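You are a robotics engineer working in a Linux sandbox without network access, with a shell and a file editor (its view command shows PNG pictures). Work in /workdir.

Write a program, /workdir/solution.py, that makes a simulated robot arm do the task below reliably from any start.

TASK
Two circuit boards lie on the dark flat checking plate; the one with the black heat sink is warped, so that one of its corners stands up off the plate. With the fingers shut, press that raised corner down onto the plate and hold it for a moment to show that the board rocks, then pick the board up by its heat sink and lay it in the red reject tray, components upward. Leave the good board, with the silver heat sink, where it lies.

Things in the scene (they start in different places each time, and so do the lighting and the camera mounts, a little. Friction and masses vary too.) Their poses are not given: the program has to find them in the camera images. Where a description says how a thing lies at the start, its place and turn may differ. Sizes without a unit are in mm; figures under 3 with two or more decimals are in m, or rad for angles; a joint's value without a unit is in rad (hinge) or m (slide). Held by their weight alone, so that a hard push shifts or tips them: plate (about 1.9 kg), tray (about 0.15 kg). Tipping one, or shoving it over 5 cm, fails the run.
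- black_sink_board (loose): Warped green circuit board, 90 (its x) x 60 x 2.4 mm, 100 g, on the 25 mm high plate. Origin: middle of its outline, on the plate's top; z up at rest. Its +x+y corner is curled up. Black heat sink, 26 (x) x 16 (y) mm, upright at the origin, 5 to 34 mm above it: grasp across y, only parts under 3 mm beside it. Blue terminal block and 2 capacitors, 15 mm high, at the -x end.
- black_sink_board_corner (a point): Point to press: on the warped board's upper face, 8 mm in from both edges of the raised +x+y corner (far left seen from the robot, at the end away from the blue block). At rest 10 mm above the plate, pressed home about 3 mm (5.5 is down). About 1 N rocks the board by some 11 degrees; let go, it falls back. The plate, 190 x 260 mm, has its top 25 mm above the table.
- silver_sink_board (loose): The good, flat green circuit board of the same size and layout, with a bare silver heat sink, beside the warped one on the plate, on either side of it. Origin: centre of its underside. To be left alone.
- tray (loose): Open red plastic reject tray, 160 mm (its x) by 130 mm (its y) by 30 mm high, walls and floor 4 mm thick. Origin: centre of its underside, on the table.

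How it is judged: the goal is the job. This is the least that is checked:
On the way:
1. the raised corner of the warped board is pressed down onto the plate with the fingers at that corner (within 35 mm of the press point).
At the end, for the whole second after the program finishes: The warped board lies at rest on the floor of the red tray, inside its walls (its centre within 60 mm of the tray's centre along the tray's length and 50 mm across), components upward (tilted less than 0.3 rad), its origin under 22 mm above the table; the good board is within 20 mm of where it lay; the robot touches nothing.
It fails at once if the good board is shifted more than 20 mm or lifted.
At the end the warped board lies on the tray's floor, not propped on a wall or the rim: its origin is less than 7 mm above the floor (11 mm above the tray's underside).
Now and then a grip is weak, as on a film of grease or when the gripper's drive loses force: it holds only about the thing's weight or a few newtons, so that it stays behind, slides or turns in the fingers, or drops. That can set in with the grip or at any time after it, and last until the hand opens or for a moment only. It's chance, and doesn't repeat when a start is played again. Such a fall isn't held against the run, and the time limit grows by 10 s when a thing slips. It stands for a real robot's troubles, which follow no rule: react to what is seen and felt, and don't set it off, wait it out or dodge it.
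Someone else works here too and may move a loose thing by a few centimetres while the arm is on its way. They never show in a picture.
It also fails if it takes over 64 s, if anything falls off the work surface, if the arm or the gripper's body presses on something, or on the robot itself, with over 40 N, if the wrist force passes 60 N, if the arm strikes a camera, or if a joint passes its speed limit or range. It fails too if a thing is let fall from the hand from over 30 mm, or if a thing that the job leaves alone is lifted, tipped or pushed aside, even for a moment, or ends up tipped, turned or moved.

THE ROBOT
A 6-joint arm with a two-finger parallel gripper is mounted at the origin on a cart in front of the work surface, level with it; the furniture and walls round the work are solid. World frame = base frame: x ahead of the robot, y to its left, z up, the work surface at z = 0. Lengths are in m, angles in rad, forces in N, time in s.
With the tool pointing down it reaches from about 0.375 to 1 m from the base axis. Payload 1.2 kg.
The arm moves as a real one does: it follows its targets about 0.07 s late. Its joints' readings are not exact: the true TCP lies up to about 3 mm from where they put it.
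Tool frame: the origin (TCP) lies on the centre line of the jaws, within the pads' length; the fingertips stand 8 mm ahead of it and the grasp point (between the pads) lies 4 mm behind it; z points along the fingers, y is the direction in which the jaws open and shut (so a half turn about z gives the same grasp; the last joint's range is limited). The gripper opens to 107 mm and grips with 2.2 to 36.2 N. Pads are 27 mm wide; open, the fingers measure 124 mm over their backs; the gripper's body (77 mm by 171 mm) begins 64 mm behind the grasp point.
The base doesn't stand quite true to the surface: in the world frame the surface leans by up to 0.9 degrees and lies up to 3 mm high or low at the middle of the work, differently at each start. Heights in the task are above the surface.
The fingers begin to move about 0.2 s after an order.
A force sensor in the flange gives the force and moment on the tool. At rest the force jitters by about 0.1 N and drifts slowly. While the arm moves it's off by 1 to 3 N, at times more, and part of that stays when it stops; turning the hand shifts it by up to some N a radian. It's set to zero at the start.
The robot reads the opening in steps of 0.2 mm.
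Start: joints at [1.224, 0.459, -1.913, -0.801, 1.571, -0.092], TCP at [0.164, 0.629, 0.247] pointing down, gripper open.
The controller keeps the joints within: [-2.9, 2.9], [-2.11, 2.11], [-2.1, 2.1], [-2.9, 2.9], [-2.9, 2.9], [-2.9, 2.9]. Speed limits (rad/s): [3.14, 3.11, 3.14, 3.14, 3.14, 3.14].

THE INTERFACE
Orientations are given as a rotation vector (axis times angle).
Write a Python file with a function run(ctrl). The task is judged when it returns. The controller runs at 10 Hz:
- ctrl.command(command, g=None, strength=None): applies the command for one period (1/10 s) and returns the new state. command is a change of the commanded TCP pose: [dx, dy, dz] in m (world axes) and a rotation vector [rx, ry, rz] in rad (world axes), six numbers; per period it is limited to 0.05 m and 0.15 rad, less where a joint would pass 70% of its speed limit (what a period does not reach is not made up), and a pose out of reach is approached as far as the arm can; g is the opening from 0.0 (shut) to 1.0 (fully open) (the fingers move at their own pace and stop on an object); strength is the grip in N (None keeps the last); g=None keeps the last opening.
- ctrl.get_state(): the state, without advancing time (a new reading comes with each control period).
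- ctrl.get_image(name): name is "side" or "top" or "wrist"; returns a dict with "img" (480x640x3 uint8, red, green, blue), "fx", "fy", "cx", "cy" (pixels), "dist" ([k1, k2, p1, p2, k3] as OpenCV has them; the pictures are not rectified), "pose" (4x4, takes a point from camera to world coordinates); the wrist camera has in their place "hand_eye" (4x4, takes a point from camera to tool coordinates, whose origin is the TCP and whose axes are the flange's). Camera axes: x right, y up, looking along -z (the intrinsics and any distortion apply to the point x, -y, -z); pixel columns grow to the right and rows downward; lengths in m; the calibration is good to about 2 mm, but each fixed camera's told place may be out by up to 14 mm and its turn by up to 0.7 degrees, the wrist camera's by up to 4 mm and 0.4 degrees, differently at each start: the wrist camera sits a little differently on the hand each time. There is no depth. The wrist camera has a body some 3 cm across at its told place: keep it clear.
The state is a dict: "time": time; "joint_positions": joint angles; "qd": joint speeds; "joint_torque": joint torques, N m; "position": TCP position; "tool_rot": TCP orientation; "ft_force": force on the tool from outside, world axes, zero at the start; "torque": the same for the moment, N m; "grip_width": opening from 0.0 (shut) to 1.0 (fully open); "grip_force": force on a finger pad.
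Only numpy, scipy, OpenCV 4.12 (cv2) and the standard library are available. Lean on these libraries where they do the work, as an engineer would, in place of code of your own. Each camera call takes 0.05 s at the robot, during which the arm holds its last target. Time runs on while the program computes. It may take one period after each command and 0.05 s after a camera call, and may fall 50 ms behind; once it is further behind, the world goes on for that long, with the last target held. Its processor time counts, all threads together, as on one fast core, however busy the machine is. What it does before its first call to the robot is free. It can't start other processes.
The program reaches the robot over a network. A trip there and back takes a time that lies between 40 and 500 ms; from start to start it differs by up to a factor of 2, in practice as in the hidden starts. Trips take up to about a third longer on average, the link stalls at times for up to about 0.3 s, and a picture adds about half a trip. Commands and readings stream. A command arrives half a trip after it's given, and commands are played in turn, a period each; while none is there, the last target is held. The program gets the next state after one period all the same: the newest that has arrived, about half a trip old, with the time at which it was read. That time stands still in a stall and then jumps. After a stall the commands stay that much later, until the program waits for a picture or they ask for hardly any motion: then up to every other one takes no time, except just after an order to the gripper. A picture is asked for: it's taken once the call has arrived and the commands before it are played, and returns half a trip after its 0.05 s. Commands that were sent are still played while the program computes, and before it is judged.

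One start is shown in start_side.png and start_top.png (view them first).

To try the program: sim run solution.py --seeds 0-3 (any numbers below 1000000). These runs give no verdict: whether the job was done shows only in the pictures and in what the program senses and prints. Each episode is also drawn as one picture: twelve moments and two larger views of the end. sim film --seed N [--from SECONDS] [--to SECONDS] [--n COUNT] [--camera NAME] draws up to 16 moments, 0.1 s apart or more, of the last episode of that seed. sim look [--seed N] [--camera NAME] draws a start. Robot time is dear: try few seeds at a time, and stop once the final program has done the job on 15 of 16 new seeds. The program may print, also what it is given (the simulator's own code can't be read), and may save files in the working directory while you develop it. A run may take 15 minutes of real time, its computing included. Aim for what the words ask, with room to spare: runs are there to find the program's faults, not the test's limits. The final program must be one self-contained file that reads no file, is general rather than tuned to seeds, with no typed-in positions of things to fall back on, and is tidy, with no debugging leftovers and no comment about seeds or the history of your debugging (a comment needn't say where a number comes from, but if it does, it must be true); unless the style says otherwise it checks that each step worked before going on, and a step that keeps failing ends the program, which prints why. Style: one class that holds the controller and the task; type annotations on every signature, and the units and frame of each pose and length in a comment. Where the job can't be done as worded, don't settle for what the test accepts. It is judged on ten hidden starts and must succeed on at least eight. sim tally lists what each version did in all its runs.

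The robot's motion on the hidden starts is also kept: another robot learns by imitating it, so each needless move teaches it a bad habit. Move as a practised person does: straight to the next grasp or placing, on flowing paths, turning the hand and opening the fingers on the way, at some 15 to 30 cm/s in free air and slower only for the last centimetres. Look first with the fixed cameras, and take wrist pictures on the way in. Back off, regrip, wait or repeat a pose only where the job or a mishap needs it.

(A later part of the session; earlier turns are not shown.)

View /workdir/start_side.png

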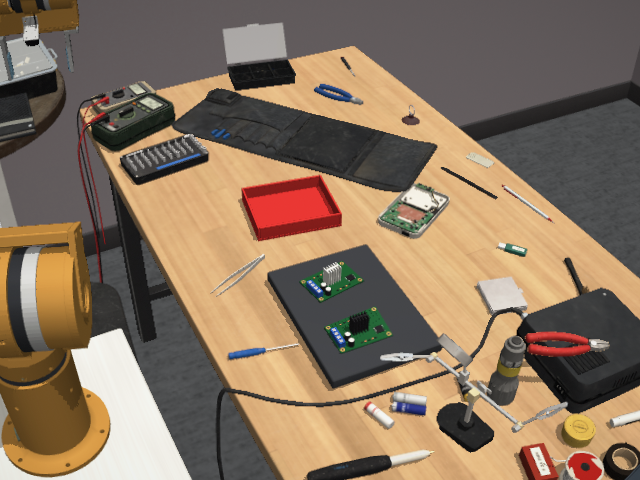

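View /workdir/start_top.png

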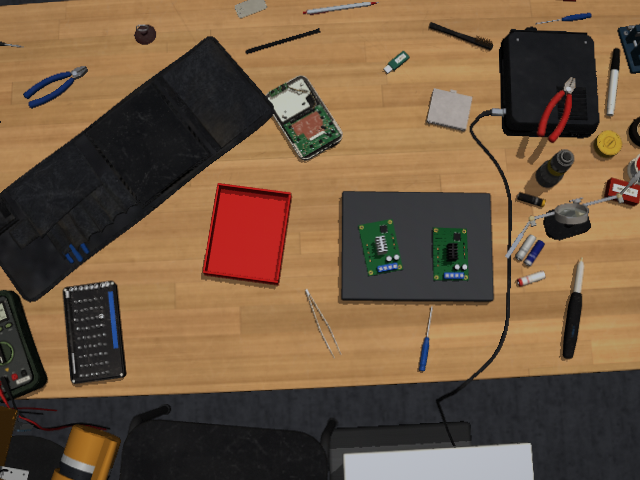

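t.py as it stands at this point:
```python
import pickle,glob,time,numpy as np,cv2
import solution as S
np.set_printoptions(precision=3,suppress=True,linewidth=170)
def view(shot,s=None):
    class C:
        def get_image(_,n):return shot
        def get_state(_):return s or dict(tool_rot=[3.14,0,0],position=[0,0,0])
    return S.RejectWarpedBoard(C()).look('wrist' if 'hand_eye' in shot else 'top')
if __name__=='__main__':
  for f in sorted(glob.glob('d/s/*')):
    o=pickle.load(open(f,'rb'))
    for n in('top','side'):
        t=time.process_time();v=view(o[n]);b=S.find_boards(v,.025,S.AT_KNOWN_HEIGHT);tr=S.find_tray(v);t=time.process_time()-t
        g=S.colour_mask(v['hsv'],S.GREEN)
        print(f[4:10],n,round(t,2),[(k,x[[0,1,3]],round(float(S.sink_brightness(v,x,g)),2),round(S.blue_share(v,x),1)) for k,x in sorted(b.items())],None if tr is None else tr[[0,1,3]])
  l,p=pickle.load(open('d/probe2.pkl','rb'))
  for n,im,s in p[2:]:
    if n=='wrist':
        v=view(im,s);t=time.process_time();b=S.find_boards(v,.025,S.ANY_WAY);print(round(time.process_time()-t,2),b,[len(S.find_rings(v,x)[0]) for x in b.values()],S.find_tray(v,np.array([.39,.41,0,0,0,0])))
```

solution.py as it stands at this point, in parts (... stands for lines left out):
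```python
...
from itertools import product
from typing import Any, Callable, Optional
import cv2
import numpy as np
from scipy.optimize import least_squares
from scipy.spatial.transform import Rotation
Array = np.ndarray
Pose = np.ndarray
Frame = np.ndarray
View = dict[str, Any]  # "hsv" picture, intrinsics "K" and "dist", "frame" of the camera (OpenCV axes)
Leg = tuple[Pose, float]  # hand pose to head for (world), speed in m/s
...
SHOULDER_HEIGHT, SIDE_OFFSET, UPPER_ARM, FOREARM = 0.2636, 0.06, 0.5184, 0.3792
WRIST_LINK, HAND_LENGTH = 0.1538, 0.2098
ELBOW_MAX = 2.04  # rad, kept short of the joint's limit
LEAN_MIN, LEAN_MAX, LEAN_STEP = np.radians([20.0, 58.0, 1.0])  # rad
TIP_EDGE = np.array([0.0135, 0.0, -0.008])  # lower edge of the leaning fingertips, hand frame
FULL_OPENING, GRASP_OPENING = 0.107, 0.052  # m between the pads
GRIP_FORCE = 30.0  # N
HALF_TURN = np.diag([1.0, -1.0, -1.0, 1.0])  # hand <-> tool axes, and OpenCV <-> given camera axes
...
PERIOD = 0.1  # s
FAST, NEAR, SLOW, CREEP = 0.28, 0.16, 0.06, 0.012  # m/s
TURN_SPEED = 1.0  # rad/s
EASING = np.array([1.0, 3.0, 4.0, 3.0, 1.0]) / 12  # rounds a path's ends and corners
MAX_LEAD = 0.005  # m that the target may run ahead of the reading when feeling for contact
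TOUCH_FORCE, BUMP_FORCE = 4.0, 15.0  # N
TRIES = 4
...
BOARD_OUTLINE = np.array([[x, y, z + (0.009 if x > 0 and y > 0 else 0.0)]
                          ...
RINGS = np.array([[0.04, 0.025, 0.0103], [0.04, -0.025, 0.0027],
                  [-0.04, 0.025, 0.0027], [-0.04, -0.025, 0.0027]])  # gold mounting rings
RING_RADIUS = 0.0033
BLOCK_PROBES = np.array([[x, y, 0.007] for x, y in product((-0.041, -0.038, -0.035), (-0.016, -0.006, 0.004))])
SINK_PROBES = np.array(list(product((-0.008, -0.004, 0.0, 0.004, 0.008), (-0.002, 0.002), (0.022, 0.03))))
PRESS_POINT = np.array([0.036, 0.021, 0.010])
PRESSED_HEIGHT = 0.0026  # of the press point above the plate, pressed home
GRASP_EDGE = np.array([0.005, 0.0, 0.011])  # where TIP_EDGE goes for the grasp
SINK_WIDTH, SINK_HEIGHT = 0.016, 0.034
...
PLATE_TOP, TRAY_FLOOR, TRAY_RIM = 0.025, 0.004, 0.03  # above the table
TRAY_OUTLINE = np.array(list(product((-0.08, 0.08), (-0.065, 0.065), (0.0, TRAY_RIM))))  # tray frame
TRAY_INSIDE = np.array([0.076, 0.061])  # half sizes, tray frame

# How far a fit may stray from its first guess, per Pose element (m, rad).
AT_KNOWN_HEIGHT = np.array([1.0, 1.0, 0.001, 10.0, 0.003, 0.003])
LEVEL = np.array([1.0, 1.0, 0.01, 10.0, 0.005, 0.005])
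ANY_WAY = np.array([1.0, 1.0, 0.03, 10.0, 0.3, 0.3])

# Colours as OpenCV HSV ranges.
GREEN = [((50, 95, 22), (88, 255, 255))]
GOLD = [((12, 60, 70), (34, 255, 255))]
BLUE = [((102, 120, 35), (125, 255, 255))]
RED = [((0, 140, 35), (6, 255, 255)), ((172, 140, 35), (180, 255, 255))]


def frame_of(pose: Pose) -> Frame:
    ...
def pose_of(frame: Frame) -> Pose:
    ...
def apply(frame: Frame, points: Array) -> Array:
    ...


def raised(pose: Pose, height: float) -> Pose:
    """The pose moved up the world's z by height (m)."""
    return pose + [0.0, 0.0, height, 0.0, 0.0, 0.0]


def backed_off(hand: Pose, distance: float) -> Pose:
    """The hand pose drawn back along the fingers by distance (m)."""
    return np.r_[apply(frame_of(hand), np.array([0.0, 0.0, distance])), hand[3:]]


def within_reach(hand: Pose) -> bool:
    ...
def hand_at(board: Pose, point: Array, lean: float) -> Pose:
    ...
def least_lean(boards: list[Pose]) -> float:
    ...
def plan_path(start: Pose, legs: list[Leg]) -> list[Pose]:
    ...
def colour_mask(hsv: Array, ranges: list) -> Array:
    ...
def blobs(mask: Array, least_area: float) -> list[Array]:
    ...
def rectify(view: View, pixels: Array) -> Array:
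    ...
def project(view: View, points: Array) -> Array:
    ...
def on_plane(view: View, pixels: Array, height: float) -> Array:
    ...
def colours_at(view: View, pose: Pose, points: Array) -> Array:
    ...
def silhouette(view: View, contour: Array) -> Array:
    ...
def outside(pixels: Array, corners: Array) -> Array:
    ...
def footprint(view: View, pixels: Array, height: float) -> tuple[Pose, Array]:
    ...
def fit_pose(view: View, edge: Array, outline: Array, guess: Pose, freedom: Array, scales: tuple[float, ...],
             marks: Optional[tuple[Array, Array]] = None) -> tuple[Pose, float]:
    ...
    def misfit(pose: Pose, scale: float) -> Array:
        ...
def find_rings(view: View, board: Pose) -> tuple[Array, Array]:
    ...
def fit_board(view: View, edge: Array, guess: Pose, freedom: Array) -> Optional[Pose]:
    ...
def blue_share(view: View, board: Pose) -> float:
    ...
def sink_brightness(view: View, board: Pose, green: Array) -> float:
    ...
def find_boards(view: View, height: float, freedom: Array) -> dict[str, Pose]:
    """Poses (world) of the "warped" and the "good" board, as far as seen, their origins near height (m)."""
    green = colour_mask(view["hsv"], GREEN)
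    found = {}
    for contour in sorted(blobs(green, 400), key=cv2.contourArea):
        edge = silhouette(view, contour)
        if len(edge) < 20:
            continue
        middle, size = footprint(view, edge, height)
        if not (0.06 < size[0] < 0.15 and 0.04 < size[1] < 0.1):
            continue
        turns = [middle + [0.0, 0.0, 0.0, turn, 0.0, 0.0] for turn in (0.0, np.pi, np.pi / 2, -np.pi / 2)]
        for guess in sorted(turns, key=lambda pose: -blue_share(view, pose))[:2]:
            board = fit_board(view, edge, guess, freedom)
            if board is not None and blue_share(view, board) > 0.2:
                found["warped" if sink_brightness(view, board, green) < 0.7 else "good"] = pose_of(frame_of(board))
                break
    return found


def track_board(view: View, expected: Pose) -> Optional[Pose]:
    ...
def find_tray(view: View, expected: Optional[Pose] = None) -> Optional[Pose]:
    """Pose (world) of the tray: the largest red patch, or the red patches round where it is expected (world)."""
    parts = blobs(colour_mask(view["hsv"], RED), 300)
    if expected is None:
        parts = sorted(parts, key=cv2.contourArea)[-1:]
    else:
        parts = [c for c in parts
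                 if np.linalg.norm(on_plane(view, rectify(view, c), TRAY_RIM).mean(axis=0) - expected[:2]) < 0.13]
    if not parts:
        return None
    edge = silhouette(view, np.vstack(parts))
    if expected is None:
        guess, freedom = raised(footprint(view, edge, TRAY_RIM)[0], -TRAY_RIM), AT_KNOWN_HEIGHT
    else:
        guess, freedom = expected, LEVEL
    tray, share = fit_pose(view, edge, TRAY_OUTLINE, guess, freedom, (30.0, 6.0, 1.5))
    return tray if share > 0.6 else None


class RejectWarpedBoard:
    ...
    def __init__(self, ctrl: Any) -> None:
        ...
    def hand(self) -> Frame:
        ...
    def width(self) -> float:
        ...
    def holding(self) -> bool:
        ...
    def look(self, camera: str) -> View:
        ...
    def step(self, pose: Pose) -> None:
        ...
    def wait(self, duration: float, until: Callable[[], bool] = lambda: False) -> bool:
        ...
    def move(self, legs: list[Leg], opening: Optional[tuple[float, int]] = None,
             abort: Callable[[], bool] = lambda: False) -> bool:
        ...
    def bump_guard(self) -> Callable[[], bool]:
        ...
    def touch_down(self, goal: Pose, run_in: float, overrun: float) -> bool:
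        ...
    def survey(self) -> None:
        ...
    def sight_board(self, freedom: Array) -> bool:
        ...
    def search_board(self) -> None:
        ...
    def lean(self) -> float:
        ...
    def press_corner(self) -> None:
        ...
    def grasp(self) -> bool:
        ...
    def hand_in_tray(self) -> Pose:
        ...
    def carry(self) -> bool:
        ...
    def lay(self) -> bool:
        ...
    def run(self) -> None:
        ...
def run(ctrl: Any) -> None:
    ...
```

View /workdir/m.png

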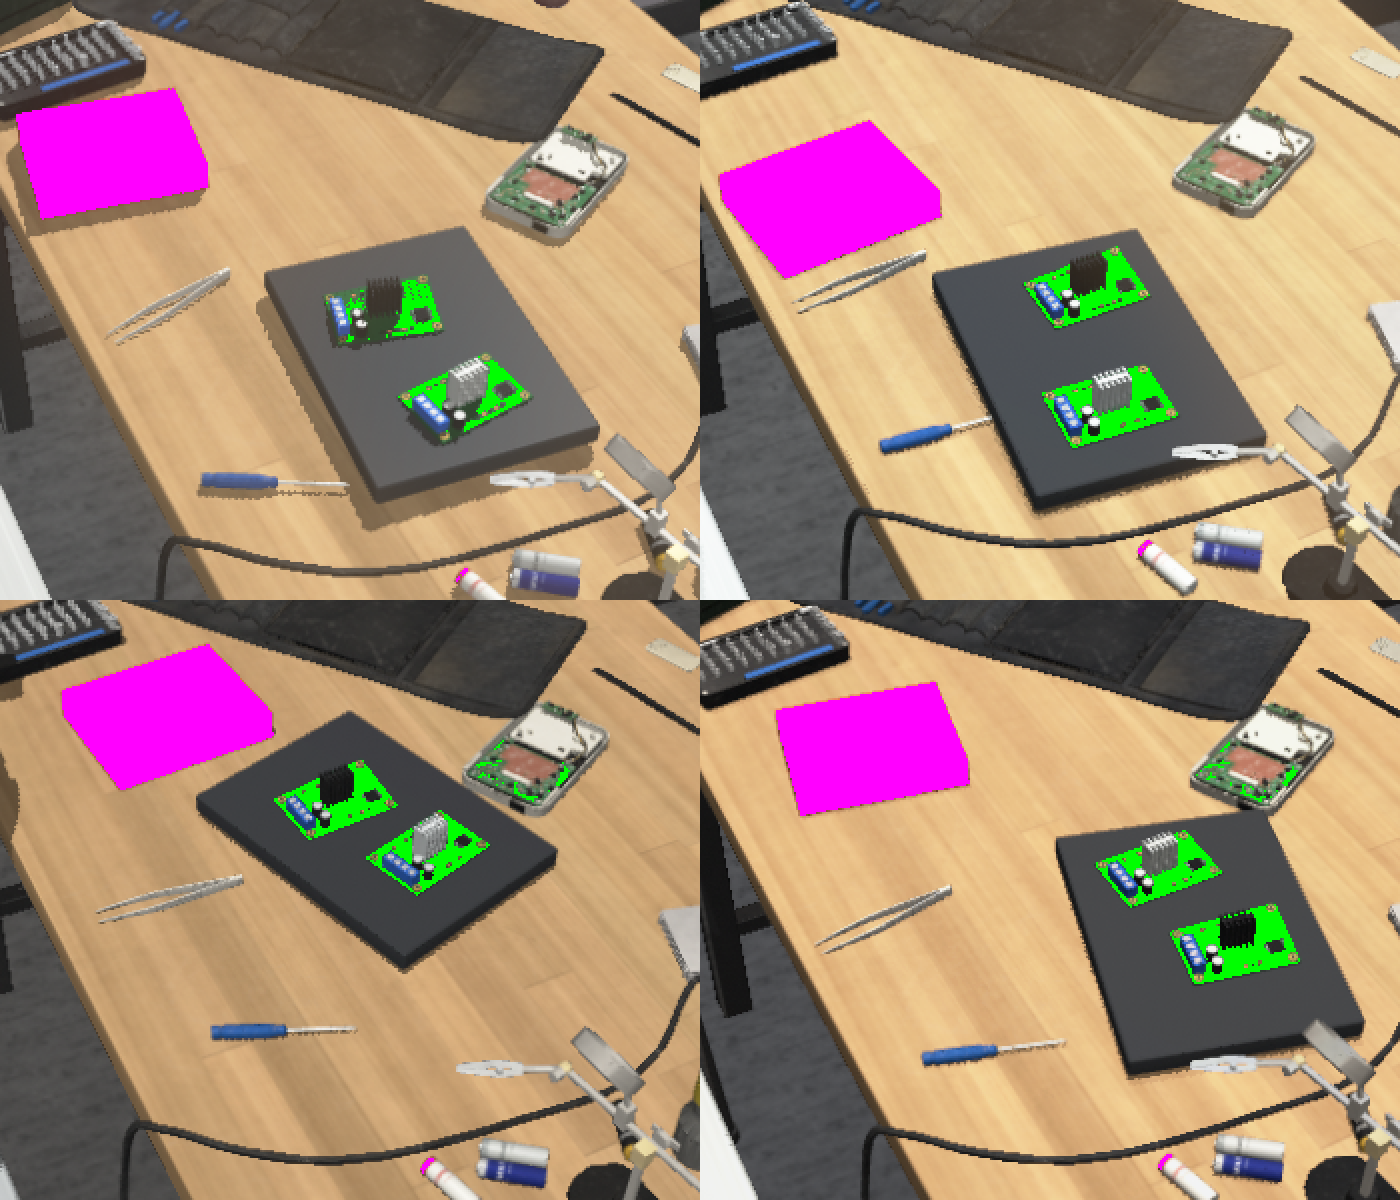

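```bash
cd /workdir; python - <<'E'
s=open('solution.py').read()
s=s.replace("GREEN = [((50, 95, 22), (88, 255, 255))]","GREEN = [((42, 65, 22), (90, 255, 255))]")
s=s.replace('''        guess, freedom = raised(footprint(view, edge, TRAY_RIM)[0], -TRAY_RIM), AT_KNOWN_HEIGHT
    else:
        guess, freedom = expected, LEVEL
    tray, share = fit_pose(view, edge, TRAY_OUTLINE, guess, freedom, (30.0, 6.0, 1.5))
''','''        middle = raised(footprint(view, edge, TRAY_RIM / 2)[0], -TRAY_RIM / 2)
        guesses = [middle, turned(middle, -np.copysign(np.pi / 2, middle[3]))]
        fits = [fit_pose(view, edge, TRAY_OUTLINE, guess, AT_KNOWN_HEIGHT, (6.0, 1.5)) for guess in guesses]
    else:
        fits = [fit_pose(view, edge, TRAY_OUTLINE, expected, LEVEL, (30.0, 6.0, 1.5))]
    tray, share = max(fits, key=lambda fit: fit[1])
''')
s=s.replace('''def backed_off(''','''def turned(pose: Pose, yaw: float) -> Pose:
    """The pose turned on the spot about the world's z by yaw (rad)."""
    return pose + [0.0, 0.0, 0.0, yaw, 0.0, 0.0]


def backed_off(''')
s=s.replace("middle + [0.0, 0.0, 0.0, turn, 0.0, 0.0] for","turned(middle, turn) for")
s=s.replace('''    green = colour_mask(view["hsv"], GREEN)
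    found''','''    green = colour_mask(view["hsv"], GREEN)
    joined = cv2.morphologyEx(green, cv2.MORPH_CLOSE, np.ones((3, 3), np.uint8))
    found''').replace("sorted(blobs(green, 400)","sorted(blobs(joined, 400)")
open('solution.py','w').write(s)
E
OMP_NUM_THREADS=1 python t.py | sed 's/array//g' | awk '/None/ || !/warped/'
cat > wrap.txt <<'E'


_run = run
def run(ctrl):
    import pickle, hashlib, traceback
    np.set_printoptions(precision=4, suppress=True, linewidth=150)
    log, pics = [], []
    class C:
        def get_state(_): return ctrl.get_state()
        def command(_, c, g=None, strength=None):
            s = ctrl.command(c, g=g, strength=strength); log.append((np.array(c), g, s)); return s
        def get_image(_, n):
            im = ctrl.get_image(n); pics.append((n, im, ctrl.get_state(), len(log))); return im
    try: _run(C())
    except Exception: print(traceback.format_exc())
    h = hashlib.md5(pics[0][1]['pose'].tobytes()).hexdigest()[:6]
    print('log', h)
    pickle.dump((log, pics), open(f'd/r/{h}.pkl', 'wb'))
E
mkdir -p d/r; cat > dev.sh <<'E'
cat solution.py wrap.txt > dev.py; sim run dev.py --seeds $1
E
cat > show.py <<'E'
import pickle,sys,numpy as np,cv2
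np.set_printoptions(precision=1,suppress=True,linewidth=170)
def load(h): return pickle.load(open(f'd/r/{h}.pkl','rb'))
if __name__=='__main__':
    l,p=load(sys.argv[1]);I=[x[1]['img'][:,:,::-1] for x in p]
    while len(I)%3: I.append(I[0]*0)
    cv2.imwrite('m.png',np.vstack([np.hstack(I[i:i+3]) for i in range(0,len(I),3)]))
    if len(sys.argv)>2:
        c=p[0][2]['position'].copy()
        for i,(d,g,s) in enumerate(l):
            c+=d[:3]
            for x in p:
                if x[3]==i and float(sys.argv[2])<x[2]['time']<float(sys.argv[3]): print('PIC',x[0],round(x[2]['time'],2),x[2]['position']*1e3,x[2]['ft_force'])
            if float(sys.argv[2])<s['time']<float(sys.argv[3]): print(f"{s['time']:.2f}",c*1e3,s['position']*1e3,s['ft_force'],f"g{g*107:.0f} w{s['grip_width']*107:.1f} f{s['grip_force']:.1f} q3 {s['joint_positions'][2]:.2f}")
E
sh dev.sh 1; python show.py 959fc7 2.5 99
```

View /workdir/m.png

```text
0.05 {'good': ([ 0.512, -0.009,  0.027,  0.265,  0.086, -0.098]), 'warped': ([0.499, 0.083, 0.028, 0.064, 0.008, 0.002])} [3, 3] None
0.03 {'good': ([0.499, 0.083, 0.028, 0.062, 0.009, 0.003])} [3] None
0.07 {} [] [ 0.326  0.454 -0.118 -0.033 -0.003 -0.003]
0.16 {'warped': ([0.503, 0.082, 0.028, 0.066, 0.002, 0.   ])} [4] None
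0.01 {} [] [ 0.398  0.396 -0.    -0.038  0.006 -0.001]
seed 1: ran (16.54 s, 0.11 s of it while the program computed)
  peaks (forces smoothed over 0.04 s; joint_speed as a share of its limit): {'wrist_N': 34.73, 'joint_speed': 0.16}
  printed:
    press -0.0030271514026622703 [ 0.0446  0.019   0.024   0.1355 -0.1525 -0.2573]
    lay [ 0.3986  0.3974  0.0006 -0.0396  0.0041 -0.0013] [ 0.3889  0.4101 -0.0007 -0.0367 -0.0002  0.0003] [-0.0039  0.0025 -0.0032  0.0071  0.0178 -0.0195]
    True 0.0027052130621638415
    [ 0.3988  0.3974  0.0073 -0.0394 -0.0016 -0.    ] False [ 0.3988  0.3974  0.0073 -0.0394 -0.0016 -0.    ]
    log 959fc7
seed 1 drawn, picture: /workdir/pics/film_23_1.png
1 run
2.58 [513.1 150.1 121. ] [502.3 223.8 138.2] [-2.3  2.3  0.4] g0 w0.4 f0.0 q3 -1.91
2.67 [514.2 132.2 117.1] [507.6 196.8 132.3] [-1.4  0.7  1.9] g0 w0.4 f0.0 q3 -1.91
2.78 [514.5 123.3 115.1] [511.7 168.  125.8] [-2.3  1.5  2.6] g0 w0.4 f0.0 q3 -1.91
2.88 [514.6 121.1 114.6] [513.7 146.3 120.9] [-2.5  1.   0.6] g0 w0.4 f0.0 q3 -1.91
PIC wrist 3.23 [514.7 120.9 115. ] [-2.3  1.1  0.7]
3.32 [514.9 120.7 113.4] [514.6 121.3 115. ] [-2.9  1.1  1. ] g0 w0.4 f0.0 q3 -1.91
3.42 [516.2 119.2 108.9] [514.6 121.5 115. ] [-2.9  1.3  1.1] g0 w0.4 f0.0 q3 -1.91
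3.52 [518.8 116.1 100. ] [514.8 121.5 114.9] [-3.1  1.4  0.8] g0 w0.4 f0.0 q3 -1.91
3.62 [522.2 112.1  88. ] [516.5 120.9 112.6] [-2.   0.7  0.4] g0 w0.4 f0.0 q3 -1.91
3.73 [525.1 108.5  76.4] [518.8 117.8 103.8] [-2.2  1.   0.5] g0 w0.4 f0.0 q3 -1.92
3.82 [526.9 106.3  67.1] [520.8 114.7  94.9] [-2.   1.2  0.5] g0 w0.4 f0.0 q3 -1.92
3.92 [527.6 105.4  60.1] [523.6 110.6  82.3] [-3.   0.5  0.7] g0 w0.4 f0.0 q3 -1.93
4.02 [527.7 105.2  54.8] [525.1 107.9  73.3] [-3.5  1.   0.5] g0 w0.4 f0.0 q3 -1.93
4.12 [527.7 105.2  51.1] [527.  106.1  64.8] [-2.9 -0.3  0.8] g0 w0.4 f0.0 q3 -1.94
4.22 [527.7 105.2  49.2] [527.5 105.4  58.9] [-3.1 -0.3  0.5] g0 w0.4 f0.0 q3 -1.94
4.32 [527.7 105.2  48.8] [527.6 105.4  54.1] [-2.7  0.6  1. ] g0 w0.4 f0.0 q3 -1.94
4.43 [527.7 105.2  48.8] [527.6 105.4  50.6] [-3.3  0.1  0.6] g0 w0.4 f0.0 q3 -1.94
4.52 [527.7 105.2  47.6] [527.7 105.4  49.6] [-2.8 -0.1  0.6] g0 w0.4 f0.0 q3 -1.94
4.62 [527.7 105.2  46.4] [527.8 105.4  49.4] [-3.  -0.1  0.7] g0 w0.4 f0.0 q3 -1.94
4.70 [527.7 105.2  45.2] [527.9 105.4  49.4] [-3.5 -0.2  0.8] g0 w0.4 f0.0 q3 -1.94
4.82 [527.7 105.2  44.4] [528.  105.4  48.3] [-2.6  1.   1.4] g0 w0.4 f0.2 q3 -1.94
4.92 [527.7 105.2  43.3] [528.  105.4  46.8] [-2.7  0.5  1.5] g0 w0.4 f0.2 q3 -1.94
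5.03 [527.7 105.2  42.1] [527.8 105.4  45.4] [-2.5  0.2  1.7] g0 w0.4 f0.2 q3 -1.94
5.12 [527.7 105.2  40.9] [527.8 105.4  44.6] [-2.3  0.8  2.3] g0 w0.4 f0.2 q3 -1.94
5.22 [527.7 105.2  39.7] [527.8 105.4  43.6] [-2.3  1.4  2.3] g0 w0.4 f0.2 q3 -1.94
5.33 [527.7 105.2  38.6] [527.8 105.4  42.3] [-2.8  1.3  2.4] g0 w0.4 f0.2 q3 -1.94
5.42 [527.7 105.2  37.4] [527.8 105.4  41.2] [-2.4  0.9  3.1] g0 w0.4 f0.8 q3 -1.95
5.51 [527.7 105.2  36.2] [527.9 105.4  40.6] [-5.1  0.9 13.2] g0 w0.4 f5.6 q3 -1.95
5.63 [527.7 105.2  36.2] [528.  105.4  40.2] [-8.1  1.  22.5] g0 w0.4 f10.0 q3 -1.95
5.72 [527.7 105.2  39.7] [528.  105.5  40. ] [-11.1   0.7  31.1] g0 w0.4 f14.1 q3 -1.95
5.79 [527.7 105.2  39.7] [528.  105.5  39.8] [-12.4   0.4  35.5] g0 w0.4 f16.3 q3 -1.95
5.92 [527.7 105.2  39.7] [528.  105.4  40. ] [-10.   1.  25.] g0 w0.4 f11.4 q3 -1.95
6.03 [527.7 105.2  39.7] [527.9 105.4  40.8] [-5.8  0.7  8.2] g0 w0.4 f3.3 q3 -1.95
6.12 [527.7 105.2  39.7] [527.9 105.4  40.7] [-5.3  0.9  8.6] g0 w0.4 f3.4 q3 -1.95
PIC wrist 6.46 [527.9 105.4  40.7] [-5.8  0.9  8.7]
6.56 [527.7 105.2  40.9] [527.9 105.4  40.7] [-5.1  0.4  8.6] g0 w0.4 f3.4 q3 -1.95
6.67 [527.7 105.2  45.7] [527.9 105.4  40.7] [-5.4  0.8  9. ] g52 w0.4 f3.4 q3 -1.95
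6.77 [527.7 105.2  55.2] [527.8 105.4  40.8] [-3.7  0.8  8. ] g52 w0.4 f3.2 q3 -1.95
6.86 [527.7 104.5  67.8] [527.3 105.3  41.8] [-2.1  1.4  1.1] g52 w0.4 f0.3 q3 -1.95
6.97 [527.7 101.3  80.2] [526.5 105.2  46.5] [-2.5  0.5  1.3] g52 w0.8 f0.1 q3 -1.94
7.05 [527.8  95.3  89.8] [526.4 105.1  54.1] [-1.8  0.1 -0.7] g52 w11.9 f0.0 q3 -1.94
7.17 [527.7  89.   95.7] [527.6 104.   71.3] [-3.7  1.2  0.5] g52 w36.9 f0.0 q3 -1.94
7.27 [527.6  85.2  98.2] [528.2 100.6  83.3] [-2.9 -0.3  1. ] g52 w49.6 f0.0 q3 -1.93
7.37 [527.6  84.1  98.8] [528.4  94.5  92.7] [-3.3 -0.1  2.3] g52 w51.6 f0.0 q3 -1.93
PIC wrist 7.72 [528.   83.9  99.3] [-2.2  0.6  0.9]
7.82 [527.1  83.7  97.8] [527.9  83.9  99.3] [-2.4  0.5  1.6] g52 w52.0 f0.0 q3 -1.93
7.88 [524.7  82.4  93.6] [527.8  83.9  99.2] [-2.1  0.6  1.1] g52 w52.0 f0.0 q3 -1.93
8.02 [519.7  80.7  85.3] [527.3  84.   99. ] [-2.2  0.6  1.8] g52 w52.0 f0.0 q3 -1.93
8.12 [513.2  79.4  74.6] [526.3  83.7  97. ] [-2.7  0.8  2.1] g52 w52.0 f0.0 q3 -1.94
8.22 [507.1  79.   64.9] [522.8  82.1  90.8] [-2.5  1.6 -0.3] g52 w52.0 f0.0 q3 -1.95
8.32 [502.7  79.   58.1] [516.6  80.2  80.8] [-3.2 -0.1  1.1] g52 w52.0 f0.0 q3 -1.98
8.41 [500.3  78.9  54.4] [510.2  79.1  70.8] [-2.4  0.9  1.1] g52 w52.0 f0.0 q3 -2.00
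8.48 [499.3  78.9  52.8] [505.7  78.9  64.2] [-2.8  0.7  0.8] g0 w52.0 f0.0 q3 -2.01
8.59 [499.1  78.9  52.4] [502.3  78.8  58. ] [-3.2  0.9  0.8] g0 w52.0 f0.0 q3 -2.02
8.68 [499.1  78.9  52.4] [500.2  78.8  54.7] [-3.2  0.3  0.7] g0 w52.0 f0.0 q3 -2.03
8.78 [499.1  78.9  52.4] [499.4  78.8  53.2] [-3.   1.1  0.8] g0 w52.0 f0.0 q3 -2.03
8.92 [499.1  78.9  52.4] [499.3  78.8  53. ] [-3.5  0.9  1.3] g0 w39.0 f0.0 q3 -2.03
9.02 [499.1  78.9  52.4] [499.3  78.8  53. ] [-3.  -1.3  0.8] g0 w18.8 f0.5 q3 -2.03
9.10 [499.1  78.9  52.4] [499.3  79.   53. ] [-3.1  0.4  0.6] g0 w15.8 f29.9 q3 -2.03
9.21 [499.1  78.9  53.7] [499.3  79.   53. ] [-3.1  0.1  0.9] g0 w15.8 f29.9 q3 -2.03
9.31 [499.1  78.9  59. ] [499.3  79.1  53. ] [-2.9  0.4  0.8] g0 w15.8 f29.9 q3 -2.03
9.41 [499.1  78.9  69.6] [499.3  79.1  53. ] [-2.7  0.5  1.2] g0 w15.8 f29.9 q3 -2.03
9.50 [499.1  80.   83.5] [498.4  79.1  53.7] [-2.7  0.3 -0.4] g0 w15.8 f29.9 q3 -2.03
9.62 [499.1  85.3  96. ] [497.5  79.1  60.3] [-3.6  0.9 -0.1] g0 w15.8 f29.9 q3 -2.03
9.72 [499.   97.9 103.9] [498.3  79.3  72.5] [-3.4  0.5 -0. ] g0 w15.8 f29.9 q3 -2.03
9.82 [498.3 117.9 107.2] [499.3  81.6  88.6] [-2.1  0.3  0.5] g0 w15.8 f29.9 q3 -2.02
9.92 [496.2 142.1 107.9] [499.9  88.1 100. ] [-3.4 -0.3  0.3] g0 w15.8 f29.9 q3 -2.01
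10.01 [492.8 167.5 107.9] [499.8 101.  106.5] [-2.4 -0.3  1. ] g0 w15.8 f29.9 q3 -2.00
10.12 [488.1 192.9 107.9] [498.2 126.  109. ] [-2.3 -0.3  1.3] g0 w15.8 f29.9 q3 -1.99
10.22 [482.1 218.2 107.9] [495.8 148.8 109.4] [-2.4 -1.1  0.9] g0 w15.8 f29.9 q3 -1.99
10.30 [474.8 243.4 107.9] [492.3 170.1 109.2] [-1.  -0.6 -0.3] g0 w15.8 f29.9 q3 -1.98
10.37 [466.1 268.4 107.9] [489.1 187.1 109. ] [-2.4 -0.1  0.8] g0 w15.8 f29.9 q3 -1.98
10.47 [456.2 293.1 107.9] [483.3 212.5 109. ] [-2.6  0.4 -0.1] g0 w15.8 f29.9 q3 -1.97
10.61 [444.9 317.5 107.9] [473.  248.2 109. ] [-1.3 -0.4 -1. ] g0 w15.8 f29.9 q3 -1.97
10.72 [432.3 341.5 107.9] [463.3 275.2 109. ] [-3.4 -0.5  0.9] g0 w15.8 f29.9 q3 -1.97
10.82 [418.5 365.  107.9] [452.1 301.9 109. ] [-3.7  2.3  0.6] g0 w15.8 f29.9 q3 -1.96
10.93 [404.6 386.1 107.9] [440.4 326.1 109. ] [-2.6 -0.1 -0.3] g0 w15.8 f29.9 q3 -1.96
11.00 [393.9 401.1 107.9] [430.7 344.  109. ] [-3. -1. -0.] g0 w15.8 f29.9 q3 -1.96
11.09 [388.4 408.5 107.9] [418.3 365.5 109.1] [-4.5 -0.4  0.2] g0 w15.8 f29.9 q3 -1.96
11.21 [387.  410.3 107.9] [402.7 389.5 109.2] [-3.7  0.5  0.3] g0 w15.8 f29.9 q3 -1.96
PIC wrist 11.54 [386.8 410.7 108.6] [-3.   0.1  0.2]
11.66 [387.2 410.  106.6] [387.1 410.4 108.5] [-2.7 -0.2  0.2] g0 w15.8 f29.9 q3 -1.97
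11.73 [388.1 408.8 101.7] [387.2 410.3 108.5] [-2.9 -0.1 -0.5] g0 w15.8 f29.9 q3 -1.97
11.85 [389.9 406.4  91.8] [387.4 410.2 108. ] [-3.2 -0.6  0.6] g0 w15.8 f29.9 q3 -1.97
11.95 [392.3 403.3  78.6] [388.  409.8 105.4] [-2.9 -0.   0.8] g0 w15.8 f29.9 q3 -1.97
12.05 [394.5 400.4  65.5] [389.5 408.2  98.3] [-2.7  0.2  1. ] g0 w15.8 f29.9 q3 -1.97
12.15 [395.9 398.5  55. ] [391.4 405.2  86.2] [-2.9  0.7 -0.1] g0 w15.8 f29.9 q3 -1.98
12.27 [396.5 397.7  47.2] [393.4 401.4  70.5] [-3.2  1.2 -0.2] g0 w15.8 f29.9 q3 -1.98
12.32 [396.6 397.5  41.5] [394.5 399.8  63.2] [-2.4 -0.4 -0.5] g0 w15.8 f29.9 q3 -1.98
12.46 [396.6 397.5  37.6] [395.9 397.7  50.3] [-3.4  0.8  0.9] g0 w15.8 f29.9 q3 -1.99
12.57 [396.6 397.5  35.7] [396.5 397.5  43.6] [-3.1  0.9  0.9] g0 w15.8 f29.9 q3 -1.99
12.64 [396.6 397.5  35.2] [396.6 397.6  40.3] [-3.6  1.2  0.8] g0 w15.8 f29.9 q3 -1.99
12.75 [396.6 397.5  35.2] [396.7 397.6  37.2] [-4.3  0.3  0.6] g0 w15.8 f29.9 q3 -1.99
12.83 [396.6 397.5  34. ] [396.7 397.6  36.1] [-3.4  0.4 -0. ] g0 w15.8 f29.9 q3 -1.99
12.97 [396.6 397.5  32.8] [396.8 397.7  35.9] [-3.3  0.8  0.1] g0 w15.8 f29.9 q3 -1.99
13.03 [396.6 397.5  31.6] [396.9 397.7  35.9] [-3.3  0.8  0.5] g0 w15.8 f29.9 q3 -1.99
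13.17 [396.6 397.5  30.9] [397.  397.8  34.6] [-3.6  0.9  0.7] g0 w15.8 f29.9 q3 -1.99
13.26 [396.6 397.5  29.7] [396.9 397.7  33.2] [-2.2  0.3  5.6] g0 w15.8 f29.9 q3 -1.99
13.35 [396.6 397.5  29.7] [397.  397.8  32.9] [-3.4 -2.9 16.3] g0 w15.8 f30.0 q3 -1.99
13.41 [396.6 397.5  32.4] [397.1 397.9  32.9] [-4.3 -2.8 15.3] g0 w15.8 f30.0 q3 -1.99
13.56 [396.6 397.5  32.4] [397.4 398.4  32.7] [-5.1 -4.3 25.6] g52 w15.8 f30.1 q3 -1.99
13.66 [396.6 397.5  32.4] [397.4 398.3  32.8] [-3.7 -2.3 17. ] g52 w15.8 f30.0 q3 -1.99
13.76 [396.6 397.5  32.4] [397.1 398.   33.1] [-2.5  1.7  2.8] g52 w15.8 f29.9 q3 -1.99
13.83 [396.6 397.5  32.4] [397.  397.9  33. ] [-1.9  1.5  2.6] g52 w15.8 f29.9 q3 -1.99
13.96 [396.6 397.5  32.4] [396.8 397.6  32.9] [-3.4  1.3  0.6] g52 w27.3 f0.0 q3 -1.99
14.03 [397.3 397.5  33.5] [396.8 397.6  32.9] [-3.1  1.5  0.4] g52 w42.0 f0.0 q3 -1.99
14.16 [399.9 397.5  37.7] [396.8 397.6  32.9] [-3.2  1.4  0.8] g52 w51.3 f0.0 q3 -1.99
14.25 [405.1 397.4  46.2] [396.6 397.5  32.8] [-3.2  1.1  1.3] g52 w51.8 f0.0 q3 -1.99
14.35 [412.4 397.1  57.9] [396.4 397.1  33.3] [-3.9  0.5  0.7] g52 w52.0 f0.0 q3 -1.99
14.47 [419.7 396.8  69.5] [400.2 397.2  39.3] [-3.8  1.7 -0.2] g52 w52.0 f0.0 q3 -1.98
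14.56 [425.  396.5  78. ] [406.2 397.3  48.6] [-3.5  1.7  0.2] g52 w52.0 f0.0 q3 -1.96
14.62 [427.6 396.3  82.3] [410.7 397.4  55.8] [-3.6  1.1  0.4] g52 w52.0 f0.0 q3 -1.95
14.75 [428.3 396.3  83.3] [420.9 397.2  72. ] [-2.7  0.2  0.4] g52 w52.0 f0.0 q3 -1.93
```

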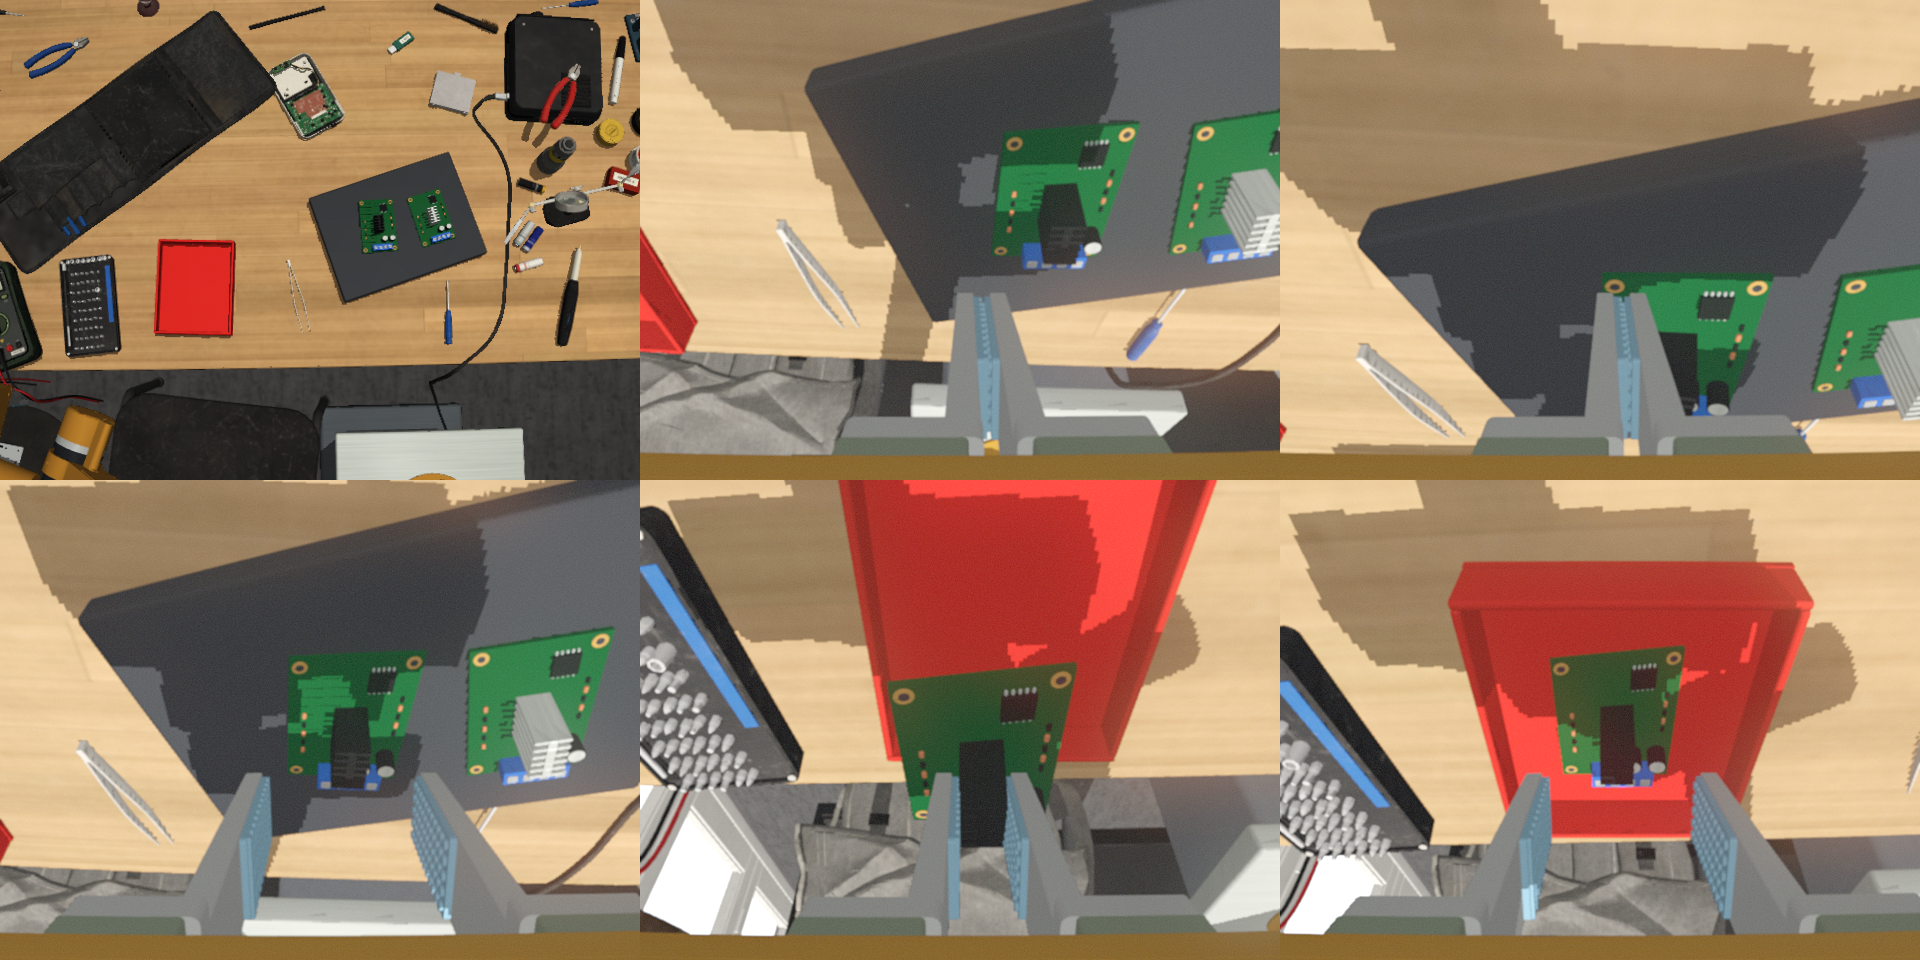

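```bash
cd /workdir; cat > t3.py <<'E'
import sys,numpy as np,cv2,solution as S
from show import load
from t import view
np.set_printoptions(precision=4,suppress=True,linewidth=170)
l,p=load(sys.argv[1]);I=[]
print([round(float(s['grip_force']),3) for d,g,s in l[36:54]])
for n,im,s,k in p:
    v=view(im,s);o=im['img'][:,:,::-1].copy();g=S.colour_mask(v['hsv'],S.GREEN)
    o[g>0]=(0,255,0);o[S.colour_mask(v['hsv'],S.RED)>0]=(255,0,255);o[S.colour_mask(v['hsv'],S.BLUE)>0]=(255,255,0);I.append(o)
    for h in(.025,.005):
      for k,b in S.find_boards(v,h,S.ANY_WAY).items(): print(n,s['time'].__round__(1),k,b,len(S.find_rings(v,b)[0]),S.blue_share(v,b),S.sink_brightness(v,b,g))
while len(I)%3: I.append(I[0]*0)
cv2.imwrite('m.png',np.vstack([np.hstack(I[i:i+3]) for i in range(0,len(I),3)]))
E
python t3.py 959fc7
```

View /workdir/m.png

```text
[0.0, 0.0, 0.0, 0.003, 0.006, 0.171, 0.195, 0.192, 0.196, 0.197, 0.214, 0.828, 5.568, 10.007, 14.063, 16.291, 11.352, 3.305]
top 0.2 good [ 0.4998  0.0056  0.0191  0.286  -0.0187 -0.1033] 0 0.7777777777777778 2.2702785803529593
top 0.2 warped [ 0.4838  0.0992  0.0404  0.0607  0.0604 -0.0461] 0 0.6666666666666666 0.36884077776042473
top 0.2 good [ 0.5001  0.0054  0.0175  0.2863 -0.0239 -0.1107] 0 0.7777777777777778 1.4995285413087611
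top 0.2 warped [ 0.4842  0.099   0.0381  0.0608  0.0506 -0.0523] 0 0.7777777777777778 0.36884077776042473
wrist 3.2 warped [ 0.4999  0.0824  0.0273  0.0626  0.0113 -0.0007] 3 0.3333333333333333 0.5574802975498389
wrist 3.2 warped [ 0.4999  0.0824  0.0273  0.0626  0.0113 -0.0007] 3 0.3333333333333333 0.5574802975498389
wrist 6.5 good [ 0.4995  0.0806  0.0232  0.0975  0.0435 -0.1856] 2 0.2222222222222222 1.1489991572536595
wrist 7.7 warped [ 0.501   0.0789  0.0274  0.0007  0.0105 -0.0003] 3 0.3333333333333333 0.5080407149764279
wrist 7.7 good [ 0.5113 -0.0111  0.0255  0.256   0.0988 -0.1142] 3 0.3333333333333333 1.6925824169109962
wrist 7.7 warped [ 0.501   0.0789  0.0274  0.0007  0.0105 -0.0003] 3 0.3333333333333333 0.5080407149764279
wrist 7.7 good [ 0.5113 -0.0111  0.0255  0.256   0.0988 -0.1142] 3 0.3333333333333333 1.6925824169109962
wrist 15.1 good [ 0.3936  0.3998  0.0021 -0.0432  0.015   0.0143] 1 0.3333333333333333 0.752304406557435
wrist 15.1 good [ 0.3935  0.3998  0.0021 -0.0432  0.0151  0.0143] 1 0.3333333333333333 0.752304406557435
```

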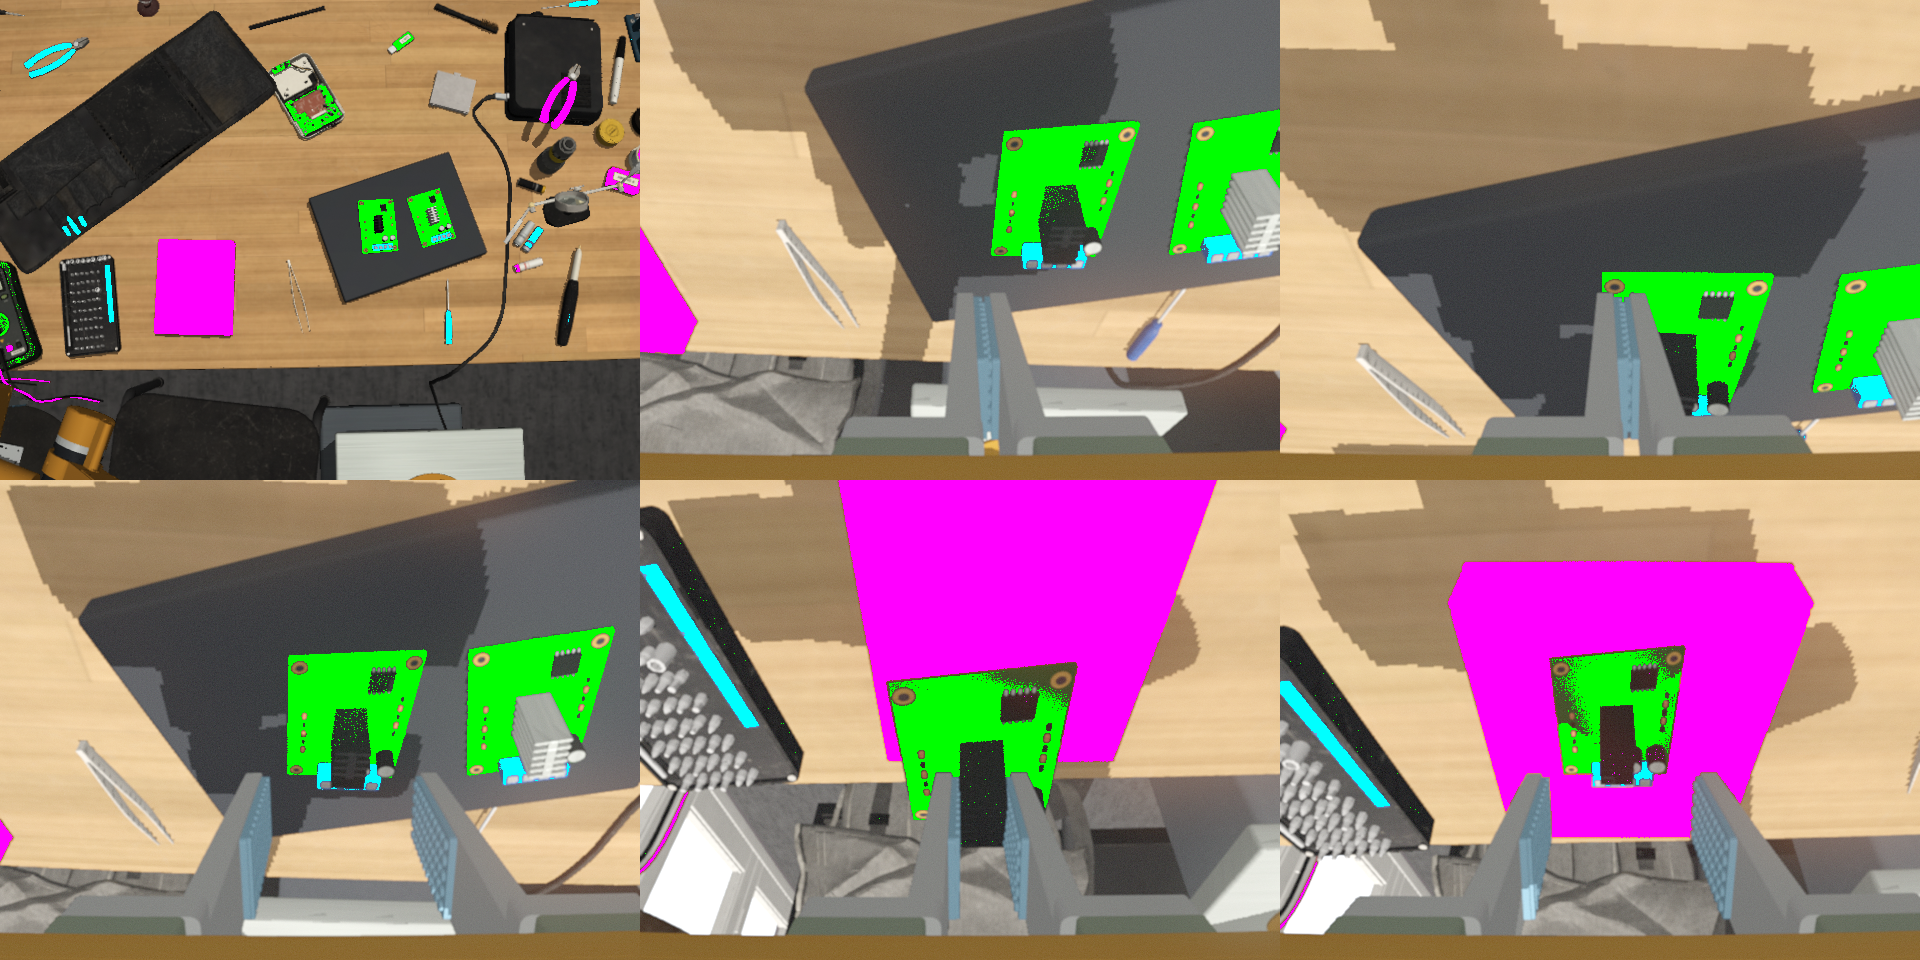

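```bash
cd /workdir; cat > t4.py <<'E'
import numpy as np,cv2
from show import load
l,p=load('959fc7')
def m(i,x,y,im=None): return (p[i][1]['img'] if im is None else im)[y-2:y+3,x-2:x+3].mean((0,1)).round()
pts=[(3,350,230),(3,320,180),(3,150,200),(3,150,135),(3,300,120),(3,300,200),(4,340,275),(4,340,350),(4,400,200),(4,310,230),(4,425,220),(5,335,240),(5,335,285),(5,385,185),(5,300,210),(5,395,200)]
for i,x,y in pts:
    im=p[i][1]['img'];r=[m(i,x,y)]
    for s in(15,30): r.append(m(i,x,y,cv2.GaussianBlur(im,(0,0),s)))
    print(i,x,y,*r)
print(p[4][1]['img'][150:260:6,400])
print(p[1][1]['img'][30:140:6,260])
I=[]
for i in(1,4,5):
  im=p[i][1]['img'];b=cv2.resize(cv2.GaussianBlur(cv2.resize(im,None,fx=.125,fy=.125,interpolation=cv2.INTER_AREA),(0,0),3),(640,480))
  I.append(np.vstack([cv2.convertScaleAbs(x,alpha=2.2) for x in (im,cv2.addWeighted(im,1,b,-.15,0))])[:,:,::-1])
cv2.imwrite('m.png',np.hstack(I))
E
python t4.py
```

View /workdir/m.png

```text
3 350 230 [41. 52. 44.] [39. 80. 52.] [44. 86. 57.]
3 320 180 [32. 79. 47.] [47. 80. 56.] [50. 78. 59.]
3 150 200 [101. 102. 105.] [93. 92. 92.] [109. 102.  95.]
3 150 135 [62. 61. 64.] [65. 63. 64.] [80. 75. 71.]
3 300 120 [61. 61. 64.] [61. 62. 64.] [65. 65. 65.]
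3 300 200 [ 40. 110.  62.] [50. 91. 59.] [51. 82. 61.]
4 340 275 [37. 39. 36.] [39. 51. 41.] [49. 68. 51.]
4 340 350 [37. 38. 38.] [61. 64. 65.] [89. 96. 96.]
4 400 200 [69. 76. 43.] [96. 74. 48.] [117.  65.  46.]
4 310 230 [47. 78. 45.] [49. 78. 45.] [69. 74. 46.]
4 425 220 [66. 77. 45.] [111.  69.  45.] [123.  67.  48.]
5 335 240 [57. 42. 38.] [58. 57. 41.] [75. 71. 49.]
5 335 285 [68. 40. 39.] [90. 63. 64.] [123.  74.  66.]
5 385 185 [69. 78. 45.] [103.  75.  50.] [125.  65.  46.]
5 300 210 [62. 79. 44.] [70. 79. 45.] [100.  72.  47.]
5 395 200 [ 73. 124.  68.] [120.  77.  51.] [128.  65.  46.]
[[176  48  41]
 [176  50  43]
 [173  51  43]
 [218  61  54]
 [176  47  45]
 [172  46  37]
 [ 94  82  54]
 [ 74  75  44]
 [ 73  78  43]
 [ 67  74  43]
 [ 64  76  43]
 [ 61  76  38]
 [ 60  78  47]
 [ 51  77  41]
 [ 55  79  42]
 [ 48  73  41]
 [ 53  81  48]
 [ 48  77  43]
 [ 39  77  42]]
[[150 125  90]
 [151 124  91]
 [148 125  93]
 [ 71  61  62]
 [ 70  66  67]
 [ 67  67  64]
 [ 70  69  70]
 [ 70  69  68]
 [ 66  62  57]
 [ 60  60  59]
 [ 71  70  67]
 [ 59  59  60]
 [ 62  63  65]
 [ 63  61  61]
 [ 62  63  67]
 [ 66  65  69]
 [ 63  66  63]
 [ 55  57  57]
 [ 62  66  68]]
```

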